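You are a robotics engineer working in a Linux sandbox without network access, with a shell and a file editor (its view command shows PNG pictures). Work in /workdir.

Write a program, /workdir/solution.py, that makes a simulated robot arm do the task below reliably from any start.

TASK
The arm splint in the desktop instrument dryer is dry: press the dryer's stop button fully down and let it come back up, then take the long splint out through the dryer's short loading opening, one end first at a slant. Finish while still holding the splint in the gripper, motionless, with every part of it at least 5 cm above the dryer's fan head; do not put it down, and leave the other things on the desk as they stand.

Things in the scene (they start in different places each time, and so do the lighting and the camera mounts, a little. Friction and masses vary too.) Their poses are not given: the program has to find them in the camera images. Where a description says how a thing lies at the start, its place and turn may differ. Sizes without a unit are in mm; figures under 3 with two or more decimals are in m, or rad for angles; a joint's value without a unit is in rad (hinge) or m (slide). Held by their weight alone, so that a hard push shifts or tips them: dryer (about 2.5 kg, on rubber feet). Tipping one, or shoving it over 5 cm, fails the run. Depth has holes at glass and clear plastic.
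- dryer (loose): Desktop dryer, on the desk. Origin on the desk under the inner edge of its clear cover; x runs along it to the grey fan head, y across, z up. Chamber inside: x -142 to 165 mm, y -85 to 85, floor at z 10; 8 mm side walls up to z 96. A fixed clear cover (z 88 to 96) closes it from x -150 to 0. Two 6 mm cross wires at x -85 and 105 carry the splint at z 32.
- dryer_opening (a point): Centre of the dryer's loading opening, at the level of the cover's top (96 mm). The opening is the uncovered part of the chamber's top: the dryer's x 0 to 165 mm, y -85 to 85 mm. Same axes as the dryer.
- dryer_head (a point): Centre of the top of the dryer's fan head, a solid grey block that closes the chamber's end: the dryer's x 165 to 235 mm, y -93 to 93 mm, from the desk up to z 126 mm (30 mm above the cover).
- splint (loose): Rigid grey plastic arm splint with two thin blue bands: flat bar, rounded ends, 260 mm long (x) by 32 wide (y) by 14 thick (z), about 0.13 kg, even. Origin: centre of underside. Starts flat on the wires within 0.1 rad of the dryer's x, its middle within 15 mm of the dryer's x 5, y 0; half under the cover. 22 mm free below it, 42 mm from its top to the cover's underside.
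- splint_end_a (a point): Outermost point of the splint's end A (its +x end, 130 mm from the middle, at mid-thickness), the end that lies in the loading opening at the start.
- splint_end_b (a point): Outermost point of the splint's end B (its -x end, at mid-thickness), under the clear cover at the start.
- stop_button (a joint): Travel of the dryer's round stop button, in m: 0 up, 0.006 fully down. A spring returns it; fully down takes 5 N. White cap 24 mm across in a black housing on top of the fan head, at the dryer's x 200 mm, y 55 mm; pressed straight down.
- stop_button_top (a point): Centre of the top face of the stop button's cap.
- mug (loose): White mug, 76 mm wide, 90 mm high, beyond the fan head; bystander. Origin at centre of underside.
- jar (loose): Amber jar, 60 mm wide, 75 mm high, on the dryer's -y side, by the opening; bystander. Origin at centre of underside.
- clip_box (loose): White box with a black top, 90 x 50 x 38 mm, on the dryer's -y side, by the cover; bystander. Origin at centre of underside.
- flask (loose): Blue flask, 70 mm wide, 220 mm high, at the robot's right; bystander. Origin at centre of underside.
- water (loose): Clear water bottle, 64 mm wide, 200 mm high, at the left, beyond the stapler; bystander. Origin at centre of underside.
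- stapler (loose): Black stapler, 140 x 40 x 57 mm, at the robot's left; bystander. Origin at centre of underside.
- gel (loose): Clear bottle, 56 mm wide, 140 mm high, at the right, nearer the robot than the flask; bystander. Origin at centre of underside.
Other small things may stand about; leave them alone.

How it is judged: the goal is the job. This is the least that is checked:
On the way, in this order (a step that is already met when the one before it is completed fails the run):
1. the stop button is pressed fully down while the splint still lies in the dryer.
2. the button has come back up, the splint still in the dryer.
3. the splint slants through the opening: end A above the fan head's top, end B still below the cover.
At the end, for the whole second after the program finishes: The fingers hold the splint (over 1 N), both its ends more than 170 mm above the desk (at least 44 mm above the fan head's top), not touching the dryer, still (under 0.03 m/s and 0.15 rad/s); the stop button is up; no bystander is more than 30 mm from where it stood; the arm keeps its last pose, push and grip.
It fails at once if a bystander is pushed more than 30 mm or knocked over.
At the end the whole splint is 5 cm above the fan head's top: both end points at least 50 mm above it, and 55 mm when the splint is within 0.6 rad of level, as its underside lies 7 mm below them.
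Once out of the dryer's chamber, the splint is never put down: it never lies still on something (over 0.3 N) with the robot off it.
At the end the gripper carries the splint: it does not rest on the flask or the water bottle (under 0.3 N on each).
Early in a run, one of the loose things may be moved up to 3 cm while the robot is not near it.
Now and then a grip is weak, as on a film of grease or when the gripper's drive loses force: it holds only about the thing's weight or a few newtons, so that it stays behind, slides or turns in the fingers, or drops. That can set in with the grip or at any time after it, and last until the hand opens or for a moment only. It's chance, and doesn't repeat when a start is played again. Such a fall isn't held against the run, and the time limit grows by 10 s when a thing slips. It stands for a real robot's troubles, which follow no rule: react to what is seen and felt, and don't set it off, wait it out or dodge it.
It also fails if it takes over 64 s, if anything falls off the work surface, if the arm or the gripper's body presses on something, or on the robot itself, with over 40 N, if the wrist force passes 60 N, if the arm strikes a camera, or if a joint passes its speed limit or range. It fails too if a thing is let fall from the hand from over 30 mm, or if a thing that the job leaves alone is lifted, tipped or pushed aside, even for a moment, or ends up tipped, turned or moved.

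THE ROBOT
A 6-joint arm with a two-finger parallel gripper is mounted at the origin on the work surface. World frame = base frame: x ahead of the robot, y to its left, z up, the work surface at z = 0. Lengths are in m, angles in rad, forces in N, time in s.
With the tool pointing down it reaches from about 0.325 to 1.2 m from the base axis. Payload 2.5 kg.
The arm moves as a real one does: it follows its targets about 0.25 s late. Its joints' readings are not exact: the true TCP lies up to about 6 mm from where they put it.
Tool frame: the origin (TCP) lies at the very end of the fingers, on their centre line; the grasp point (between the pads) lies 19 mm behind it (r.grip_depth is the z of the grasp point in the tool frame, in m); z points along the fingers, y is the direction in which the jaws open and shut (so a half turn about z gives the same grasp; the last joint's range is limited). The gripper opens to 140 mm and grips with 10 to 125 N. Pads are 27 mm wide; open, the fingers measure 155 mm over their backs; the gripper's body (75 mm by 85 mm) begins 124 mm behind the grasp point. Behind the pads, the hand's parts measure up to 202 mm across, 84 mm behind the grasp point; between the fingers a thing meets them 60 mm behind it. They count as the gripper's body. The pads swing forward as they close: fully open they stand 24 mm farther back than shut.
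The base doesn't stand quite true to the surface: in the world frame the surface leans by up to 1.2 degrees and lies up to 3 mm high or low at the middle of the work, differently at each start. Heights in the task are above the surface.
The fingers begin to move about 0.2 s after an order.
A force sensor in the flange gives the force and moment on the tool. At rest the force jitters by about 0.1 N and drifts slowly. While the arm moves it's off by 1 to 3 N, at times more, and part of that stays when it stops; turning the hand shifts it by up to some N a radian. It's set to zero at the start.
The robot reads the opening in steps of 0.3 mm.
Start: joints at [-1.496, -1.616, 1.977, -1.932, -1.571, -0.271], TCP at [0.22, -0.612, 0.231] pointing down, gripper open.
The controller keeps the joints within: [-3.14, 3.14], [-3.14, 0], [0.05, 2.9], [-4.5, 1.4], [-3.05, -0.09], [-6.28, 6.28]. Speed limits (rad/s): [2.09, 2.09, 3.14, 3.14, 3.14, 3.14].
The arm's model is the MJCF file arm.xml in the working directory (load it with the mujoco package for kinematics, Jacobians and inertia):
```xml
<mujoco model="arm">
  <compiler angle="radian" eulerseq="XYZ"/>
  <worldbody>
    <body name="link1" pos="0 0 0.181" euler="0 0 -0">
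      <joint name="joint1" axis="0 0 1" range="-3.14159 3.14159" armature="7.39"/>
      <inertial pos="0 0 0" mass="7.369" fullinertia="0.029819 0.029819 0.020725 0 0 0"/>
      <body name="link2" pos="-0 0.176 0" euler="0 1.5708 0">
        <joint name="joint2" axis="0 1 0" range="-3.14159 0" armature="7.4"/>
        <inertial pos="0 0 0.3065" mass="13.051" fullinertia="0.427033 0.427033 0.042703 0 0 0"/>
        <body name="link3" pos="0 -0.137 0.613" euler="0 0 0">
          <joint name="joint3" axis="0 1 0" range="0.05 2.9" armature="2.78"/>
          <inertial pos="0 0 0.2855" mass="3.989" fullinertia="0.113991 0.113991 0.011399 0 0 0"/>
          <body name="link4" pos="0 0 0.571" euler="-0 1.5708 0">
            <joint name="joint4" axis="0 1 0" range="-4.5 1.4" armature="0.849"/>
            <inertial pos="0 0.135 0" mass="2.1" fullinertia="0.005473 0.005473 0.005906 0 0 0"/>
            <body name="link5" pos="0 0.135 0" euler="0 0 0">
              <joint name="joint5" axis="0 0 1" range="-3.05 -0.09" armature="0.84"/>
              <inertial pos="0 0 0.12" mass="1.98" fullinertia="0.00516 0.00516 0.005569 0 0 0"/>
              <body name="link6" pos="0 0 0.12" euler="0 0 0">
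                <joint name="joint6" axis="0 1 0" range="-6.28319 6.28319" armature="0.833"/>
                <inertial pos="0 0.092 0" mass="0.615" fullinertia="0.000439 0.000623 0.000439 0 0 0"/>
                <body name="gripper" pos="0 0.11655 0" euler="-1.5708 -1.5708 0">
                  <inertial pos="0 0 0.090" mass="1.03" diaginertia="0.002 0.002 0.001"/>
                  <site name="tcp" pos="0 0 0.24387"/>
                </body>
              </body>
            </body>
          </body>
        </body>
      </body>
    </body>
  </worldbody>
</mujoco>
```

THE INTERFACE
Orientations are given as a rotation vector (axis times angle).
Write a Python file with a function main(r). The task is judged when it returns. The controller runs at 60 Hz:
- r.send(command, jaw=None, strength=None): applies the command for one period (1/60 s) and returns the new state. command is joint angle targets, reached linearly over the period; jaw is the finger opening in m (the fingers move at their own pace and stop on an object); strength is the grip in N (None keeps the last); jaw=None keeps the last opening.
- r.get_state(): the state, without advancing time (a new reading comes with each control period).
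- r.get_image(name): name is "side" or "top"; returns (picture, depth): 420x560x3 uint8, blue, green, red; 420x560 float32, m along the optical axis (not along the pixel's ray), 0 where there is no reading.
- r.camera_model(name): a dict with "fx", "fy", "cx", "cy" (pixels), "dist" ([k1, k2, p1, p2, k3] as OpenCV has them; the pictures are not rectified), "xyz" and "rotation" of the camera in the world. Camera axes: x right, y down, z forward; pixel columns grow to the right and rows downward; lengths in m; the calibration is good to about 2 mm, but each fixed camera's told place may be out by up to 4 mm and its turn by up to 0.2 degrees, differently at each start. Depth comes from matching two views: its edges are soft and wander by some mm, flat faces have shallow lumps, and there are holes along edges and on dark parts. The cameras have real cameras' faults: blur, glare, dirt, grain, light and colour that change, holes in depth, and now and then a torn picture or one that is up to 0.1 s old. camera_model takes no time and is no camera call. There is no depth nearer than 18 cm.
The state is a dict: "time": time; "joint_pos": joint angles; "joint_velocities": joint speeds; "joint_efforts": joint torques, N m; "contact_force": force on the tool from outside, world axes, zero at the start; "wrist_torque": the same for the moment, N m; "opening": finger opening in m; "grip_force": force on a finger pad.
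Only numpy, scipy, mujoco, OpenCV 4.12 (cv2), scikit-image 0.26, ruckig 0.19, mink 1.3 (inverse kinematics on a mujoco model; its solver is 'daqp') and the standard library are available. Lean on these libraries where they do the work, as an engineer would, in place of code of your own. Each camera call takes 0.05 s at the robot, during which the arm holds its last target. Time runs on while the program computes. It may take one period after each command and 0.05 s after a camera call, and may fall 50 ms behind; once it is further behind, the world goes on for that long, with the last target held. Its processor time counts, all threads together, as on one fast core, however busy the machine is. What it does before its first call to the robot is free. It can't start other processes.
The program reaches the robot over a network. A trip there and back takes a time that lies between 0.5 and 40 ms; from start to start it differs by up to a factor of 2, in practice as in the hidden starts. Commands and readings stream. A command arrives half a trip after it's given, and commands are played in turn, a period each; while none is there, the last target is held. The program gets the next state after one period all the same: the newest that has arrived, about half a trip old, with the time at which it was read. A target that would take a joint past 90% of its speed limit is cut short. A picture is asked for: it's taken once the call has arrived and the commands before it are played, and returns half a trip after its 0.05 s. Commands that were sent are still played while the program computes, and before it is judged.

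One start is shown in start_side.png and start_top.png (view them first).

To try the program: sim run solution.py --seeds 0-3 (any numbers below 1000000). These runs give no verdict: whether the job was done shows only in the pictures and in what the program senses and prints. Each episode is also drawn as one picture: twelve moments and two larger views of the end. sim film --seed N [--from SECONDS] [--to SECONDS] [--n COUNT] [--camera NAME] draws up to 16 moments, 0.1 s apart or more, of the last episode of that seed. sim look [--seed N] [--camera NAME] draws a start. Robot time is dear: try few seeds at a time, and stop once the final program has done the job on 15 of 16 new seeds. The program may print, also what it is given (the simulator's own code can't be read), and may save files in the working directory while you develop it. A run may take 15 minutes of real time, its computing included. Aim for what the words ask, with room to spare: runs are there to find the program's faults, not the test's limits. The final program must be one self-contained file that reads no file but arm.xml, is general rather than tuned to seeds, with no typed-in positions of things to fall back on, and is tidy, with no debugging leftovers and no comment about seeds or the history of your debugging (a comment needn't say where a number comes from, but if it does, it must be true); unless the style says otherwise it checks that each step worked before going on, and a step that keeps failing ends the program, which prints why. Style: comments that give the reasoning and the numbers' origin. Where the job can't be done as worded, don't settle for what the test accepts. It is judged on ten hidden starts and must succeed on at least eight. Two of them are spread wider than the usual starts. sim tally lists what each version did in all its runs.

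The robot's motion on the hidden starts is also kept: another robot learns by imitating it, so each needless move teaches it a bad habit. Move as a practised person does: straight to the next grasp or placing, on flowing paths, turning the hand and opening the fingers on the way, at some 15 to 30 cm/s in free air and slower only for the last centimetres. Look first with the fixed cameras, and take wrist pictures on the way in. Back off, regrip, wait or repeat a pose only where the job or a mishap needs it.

View /workdir/start_side.png

View /workdir/start_top.png

```bash
cd /workdir; ls -la; cat arm.xml; sim --help; sim run --help; sim film --help; sim look --help; nproc; python -V
```

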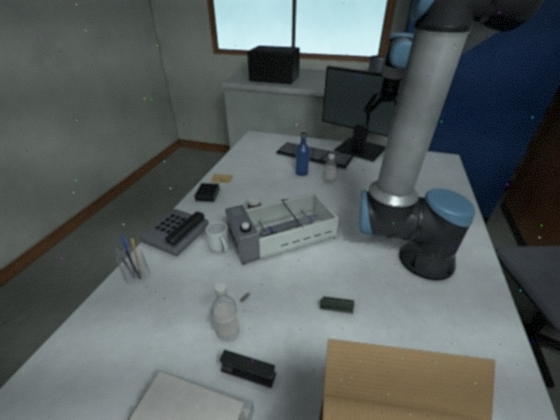

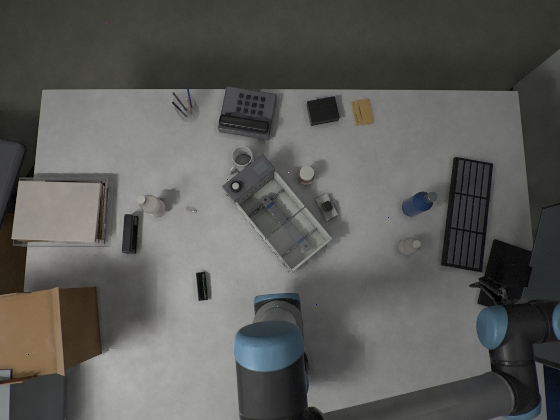

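```text
total 588
drwxr-xr-x  3 agent agent   4096 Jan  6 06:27 .
drwxr-xr-x 23 root  root    4096 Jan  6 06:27 ..
-rw-r--r--  1 agent agent   1916 Jan  1  1970 arm.xml
drwxr-xr-x  2 agent agent   4096 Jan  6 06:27 pics
-rw-r--r--  1 agent agent 304143 Jan  1  1970 start_side.png
-rw-r--r--  1 agent agent 275124 Jan  1  1970 start_top.png
<mujoco model="arm">
  <compiler angle="radian" eulerseq="XYZ"/>
  <worldbody>
    <body name="link1" pos="0 0 0.181" euler="0 0 -0">
      <joint name="joint1" axis="0 0 1" range="-3.14159 3.14159" armature="7.39"/>
      <inertial pos="0 0 0" mass="7.369" fullinertia="0.029819 0.029819 0.020725 0 0 0"/>
      <body name="link2" pos="-0 0.176 0" euler="0 1.5708 0">
        <joint name="joint2" axis="0 1 0" range="-3.14159 0" armature="7.4"/>
        <inertial pos="0 0 0.3065" mass="13.051" fullinertia="0.427033 0.427033 0.042703 0 0 0"/>
        <body name="link3" pos="0 -0.137 0.613" euler="0 0 0">
          <joint name="joint3" axis="0 1 0" range="0.05 2.9" armature="2.78"/>
          <inertial pos="0 0 0.2855" mass="3.989" fullinertia="0.113991 0.113991 0.011399 0 0 0"/>
          <body name="link4" pos="0 0 0.571" euler="-0 1.5708 0">
            <joint name="joint4" axis="0 1 0" range="-4.5 1.4" armature="0.849"/>
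            <inertial pos="0 0.135 0" mass="2.1" fullinertia="0.005473 0.005473 0.005906 0 0 0"/>
            <body name="link5" pos="0 0.135 0" euler="0 0 0">
              <joint name="joint5" axis="0 0 1" range="-3.05 -0.09" armature="0.84"/>
              <inertial pos="0 0 0.12" mass="1.98" fullinertia="0.00516 0.00516 0.005569 0 0 0"/>
              <body name="link6" pos="0 0 0.12" euler="0 0 0">
                <joint name="joint6" axis="0 1 0" range="-6.28319 6.28319" armature="0.833"/>
                <inertial pos="0 0.092 0" mass="0.615" fullinertia="0.000439 0.000623 0.000439 0 0 0"/>
                <body name="gripper" pos="0 0.11655 0" euler="-1.5708 -1.5708 0">
                  <inertial pos="0 0 0.090" mass="1.03" diaginertia="0.002 0.002 0.001"/>
                  <site name="tcp" pos="0 0 0.24387"/>
                </body>
              </body>
            </body>
          </body>
        </body>
      </body>
    </body>
  </worldbody>
</mujoco>usage: sim [-h] {run,look,film,tally} ...

positional arguments:
  {run,look,film,tally}

options:
  -h, --help            show this help message and exit
usage: sim run [-h] [--seeds SEEDS] [--film] program

positional arguments:
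  program

options:
  -h, --help     show this help message and exit
  --seeds SEEDS
  --film
usage: sim film [-h] [--seed SEED] [--from START] [--to STOP] [--n N]
                [--camera CAMERA]

options:
  -h, --help       show this help message and exit
  --seed SEED
  --from START
  --to STOP
  --n N
  --camera CAMERA
usage: sim look [-h] [--seed SEED] [--camera CAMERA]

options:
  -h, --help       show this help message and exit
  --seed SEED
  --camera CAMERA
4
Python 3.13.15
```

```bash
cd /workdir; mkdir -p data; cat > grab.py <<'E'
import numpy as np, pickle, os, time
def main(r):
    d={'state':r.get_state(),'gd':r.grip_depth}
    print(dir(r))
    for n in ('top','side'):
        d[n+'_m']=r.camera_model(n)
        d[n]=[r.get_image(n) for i in range(4)]
    print(d['state'],d['top_m'],d['side_m'],d['gd'], r.get_state()['time'])
    k=len(os.listdir('/workdir/data'))
    pickle.dump(d,open(f'/workdir/data/g{k}_{os.getpid()}.pkl','wb'))
E
time sim run grab.py --seeds 0-0; ls data pics
```

```text
seed 0: ran (1.72 s)
  peaks (forces smoothed over 0.04 s; joint_speed as a share of its limit): {'wrist_N': 0.04, 'joint_speed': 0.0}
  printed:
    ['IKError', '__class__', '__delattr__', '__dict__', '__dir__', '__doc__', '__eq__', '__format__', '__ge__', '__getattribute__', '__getstate__', '__gt__', '__hash__', '__init__', '__init_subclass__', '__le__', '__lt__', '__module__', '__ne__', '__new__', '__reduce__', '__reduce_ex__', '__repr__', '__setattr__', '__sizeof__', '__str__', '__subclasshook__', '__weakref__', 'camera_model', 'get_image', 'get_state', 'grip_depth', 'send']
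    {'time': 0.0, 'joint_pos': array([-1.49600585, -1.61630311,  1.97741126, -1.93189773, -1.57079895,
           -0.2710155 ]), 'joint_velocities': array([ 0.00083235, -0.00049998, -0.00189073, -0.00043931, -0.0015695 ,
           -0.00019997]), 'joint_efforts': array([-3.71680422e-01, -3.97898498e+01, -4.47928342e+01, -4.28808885e+00,
            7.95884014e-03,  3.91173611e-03]), 'contact_force': array([0., 0., 0.]), 'wrist_torque': array([-3.60222632e-05, -5.06844752e-04,  3.06595662e-04]), 'grip_force': 0.0, 'opening': 0.139988} {'fx': 405.2241666666667, 'fy': 405.0491666666667, 'cx': 279.6808333333333, 'cy': 214.36499999999998, 'dist': array([-7.390e-03, -5.318e-02, -5.800e-04,  2.000e-05,  3.621e-02]), 'xyz': array([ 0.31962272, -0.00751229,  1.48189101]), 'rotation': array([-2.12482722,  2.13909943, -0.16460205])} {'fx': 305.5733333333334, 'fy': 305.5733333333334, 'cx': 277.6333333333333, 'cy': 214.47, 'dist': array([0., 0., 0., 0., 0.]), 'xyz': array([0.27761714, 0.89434589, 0.78262719]), 'rotation': array([-0.41562593,  2.65760398, -1.3609779 ])} -0.0188 0.4167
1 run
data:
g0_920.pkl

pics:

real	0m4.386s
user	0m0.024s
sys	0m0.000s
```

```bash
cd /workdir; rm data/*; sed -i 's/    print(d.*//; s/    print(dir.*//; s/g{k}_{os.getpid()}/g{time.time():.3f}/' grab.py; for s in 0 1 2 3 4 5 6 7 8 9 10 11; do sim run grab.py --seeds $s >/dev/null; mv data/g1*.*.pkl data/s$s.pkl; done; ls data pics
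cat > v.py <<'E'
import pickle,cv2,numpy as np
from scipy.spatial.transform import Rotation as R
ims=[]
for s in range(12):
    d=pickle.load(open(f'data/s{s}.pkl','rb'))
    ims.append(cv2.resize(d['top'][0][0][110:310,170:390],None,fx=2,fy=2,interpolation=cv2.INTER_CUBIC))
cv2.imwrite('a.png',np.vstack([np.hstack(ims[i*4:i*4+4]) for i in range(3)]))
ims=[]
for s in range(12):
    d=pickle.load(open(f'data/s{s}.pkl','rb'))
    z=d['top'][0][1][110:310,170:390]
    c=cv2.applyColorMap(np.clip((1.55-z)/0.25*255,0,255).astype('u1'),cv2.COLORMAP_TURBO);c[z==0]=0
    ims.append(cv2.resize(c,None,fx=2,fy=2,interpolation=cv2.INTER_NEAREST))
cv2.imwrite('b.png',np.vstack([np.hstack(ims[i*4:i*4+4]) for i in range(3)]))
E
python v.py
```

View /workdir/a.png

View /workdir/b.png

```text
data:
s0.pkl
s1.pkl
s10.pkl
s11.pkl
s2.pkl
s3.pkl
s4.pkl
s5.pkl
s6.pkl
s7.pkl
s8.pkl
s9.pkl

pics:
```

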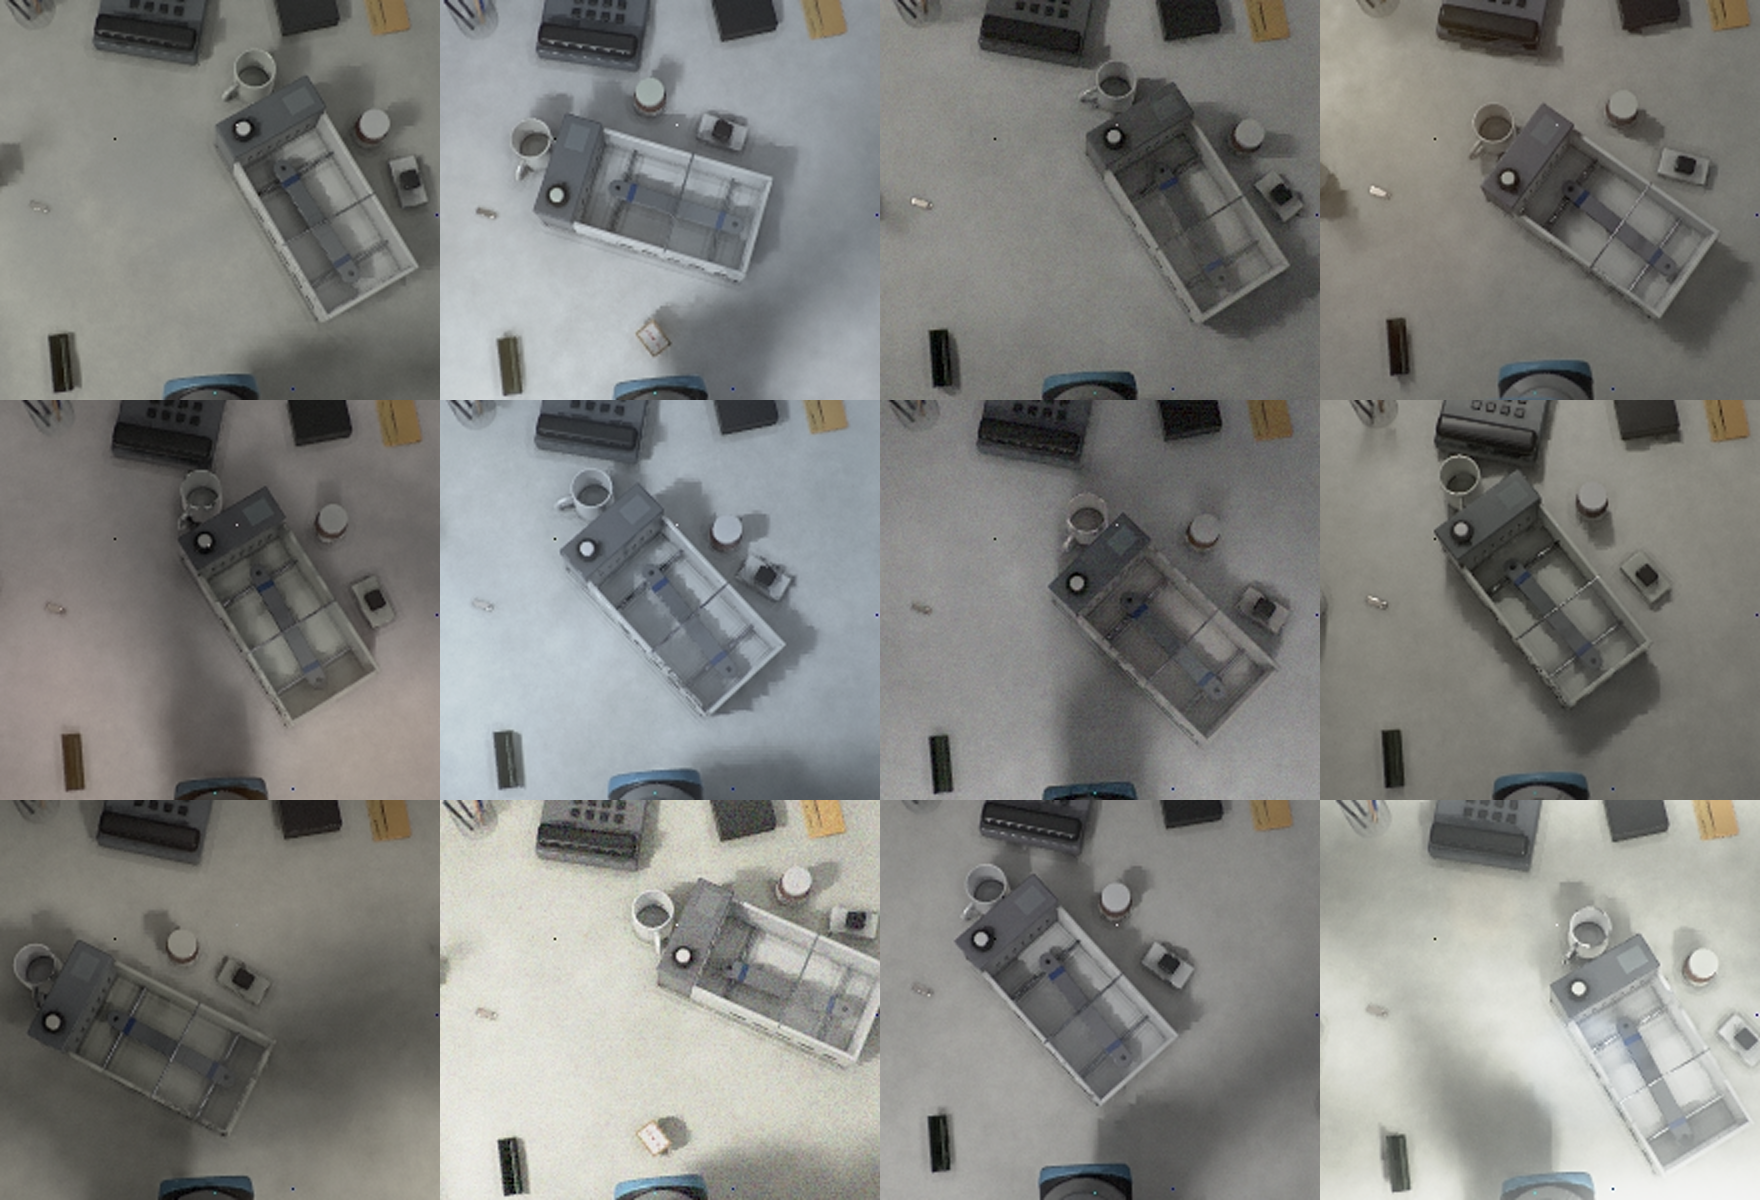

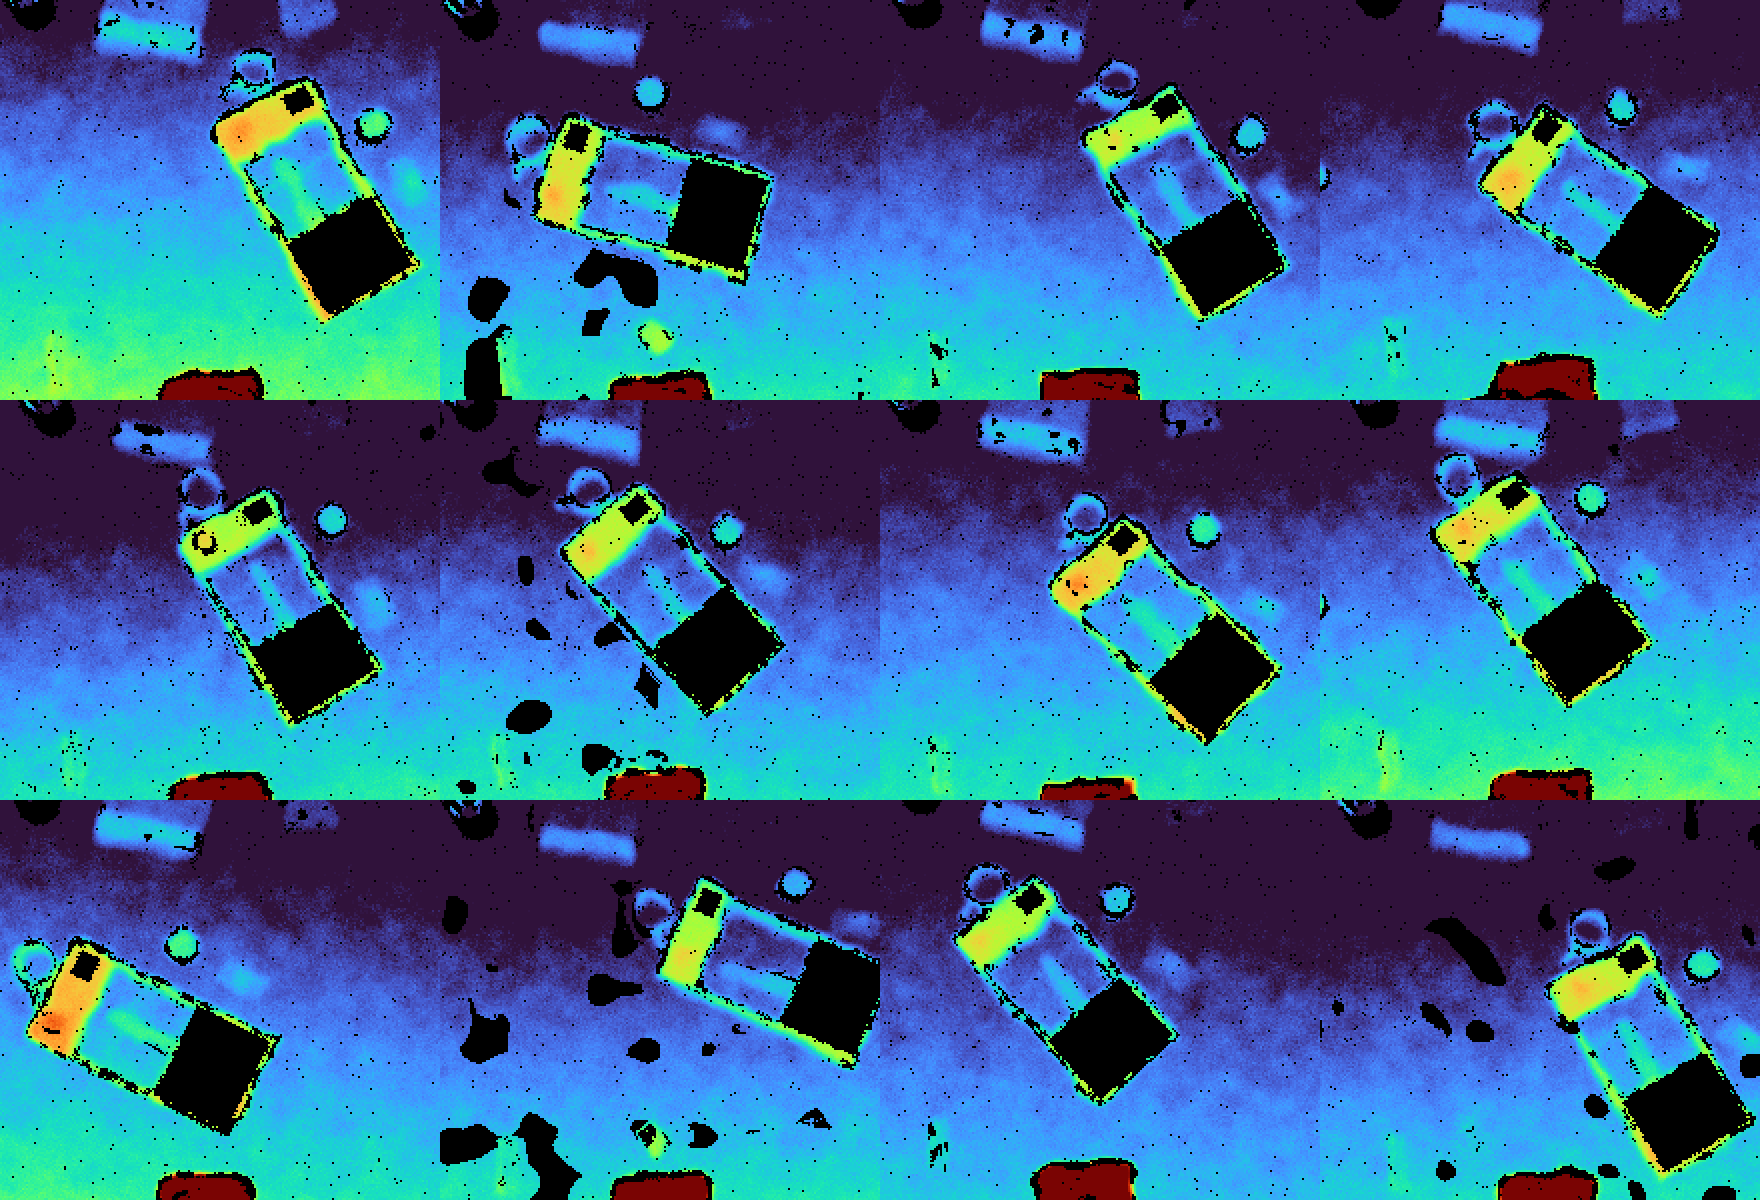

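```bash
cd /workdir; cat > v.py <<'E'
import pickle,cv2,numpy as np
ims=[]
for s in range(12):
    d=pickle.load(open(f'data/s{s}.pkl','rb'))
    im=np.mean([x[0] for x in d['side']],0).astype('u1')
    ims.append(cv2.resize(im[165:285,190:380],None,fx=3,fy=3,interpolation=cv2.INTER_CUBIC))
    print(s,d['top_m']['xyz'].round(3),d['side_m']['xyz'].round(3),[np.abs(d[c][i][0].astype(float)-d[c][0][0]).mean().round(1) for c in('top','side') for i in (1,2,3)])
cv2.imwrite('a.png',np.vstack([np.hstack(ims[i*3:i*3+3]) for i in range(4)]))
ims=[]
for s in range(12):
    d=pickle.load(open(f'data/s{s}.pkl','rb'))
    z=d['side'][0][1][165:285,190:380]
    c=cv2.applyColorMap(np.clip((1.45-z)/0.55*255,0,255).astype('u1'),cv2.COLORMAP_TURBO);c[z==0]=0
    ims.append(cv2.resize(c,None,fx=3,fy=3,interpolation=cv2.INTER_NEAREST))
cv2.imwrite('b.png',np.vstack([np.hstack(ims[i*3:i*3+3]) for i in range(4)]))
d=pickle.load(open(f'data/s3.pkl','rb'))
im=np.mean([x[0] for x in d['top']],0).astype('u1')
cv2.imwrite('c.png',cv2.resize(im[150:280,240:380],None,fx=8,fy=8,interpolation=cv2.INTER_CUBIC))
E
python v.py
```

View /workdir/a.png

View /workdir/b.png

View /workdir/c.png

```text
0 [ 0.32  -0.008  1.482] [0.278 0.894 0.783] [np.float64(1.1), np.float64(1.2), np.float64(1.1), np.float64(2.1), np.float64(2.1), np.float64(2.1)]
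1 [0.329 0.02  1.506] [0.29  0.918 0.787] [np.float64(1.1), np.float64(1.1), np.float64(1.1), np.float64(3.5), np.float64(3.1), np.float64(3.8)]
2 [0.308 0.016 1.504] [0.27  0.909 0.817] [np.float64(4.3), np.float64(4.0), np.float64(3.7), np.float64(2.2), np.float64(2.2), np.float64(2.1)]
3 [0.297 0.011 1.499] [0.242 0.921 0.767] [np.float64(1.6), np.float64(1.6), np.float64(1.5), np.float64(2.8), np.float64(2.8), np.float64(2.8)]
4 [0.322 0.011 1.512] [0.302 0.894 0.801] [np.float64(4.4), np.float64(3.3), np.float64(1.9), np.float64(3.5), np.float64(3.3), np.float64(3.2)]
5 [0.314 0.006 1.493] [0.261 0.901 0.803] [np.float64(1.1), np.float64(1.1), np.float64(1.1), np.float64(1.7), np.float64(1.7), np.float64(1.7)]
6 [ 0.362 -0.     1.499] [0.29  0.899 0.791] [np.float64(5.4), np.float64(4.9), np.float64(4.4), np.float64(6.7), np.float64(5.1), np.float64(7.7)]
7 [ 0.287 -0.014  1.484] [0.252 0.885 0.802] [np.float64(1.4), np.float64(1.3), np.float64(1.2), np.float64(3.2), np.float64(2.6), np.float64(3.6)]
8 [0.345 0.031 1.497] [0.298 0.907 0.807] [np.float64(6.0), np.float64(4.6), np.float64(2.4), np.float64(2.0), np.float64(2.0), np.float64(2.0)]
9 [0.332 0.028 1.508] [0.301 0.925 0.789] [np.float64(7.0), np.float64(7.0), np.float64(7.0), np.float64(2.4), np.float64(2.2), np.float64(2.1)]
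10 [ 3.600e-01 -1.000e-03  1.516e+00] [0.306 0.914 0.819] [np.float64(1.6), np.float64(1.6), np.float64(1.6), np.float64(5.7), np.float64(4.6), np.float64(3.3)]
11 [0.299 0.021 1.507] [0.277 0.906 0.8  ] [np.float64(21.6), np.float64(15.4), np.float64(7.3), np.float64(25.8), np.float64(14.5), np.float64(23.7)]
```

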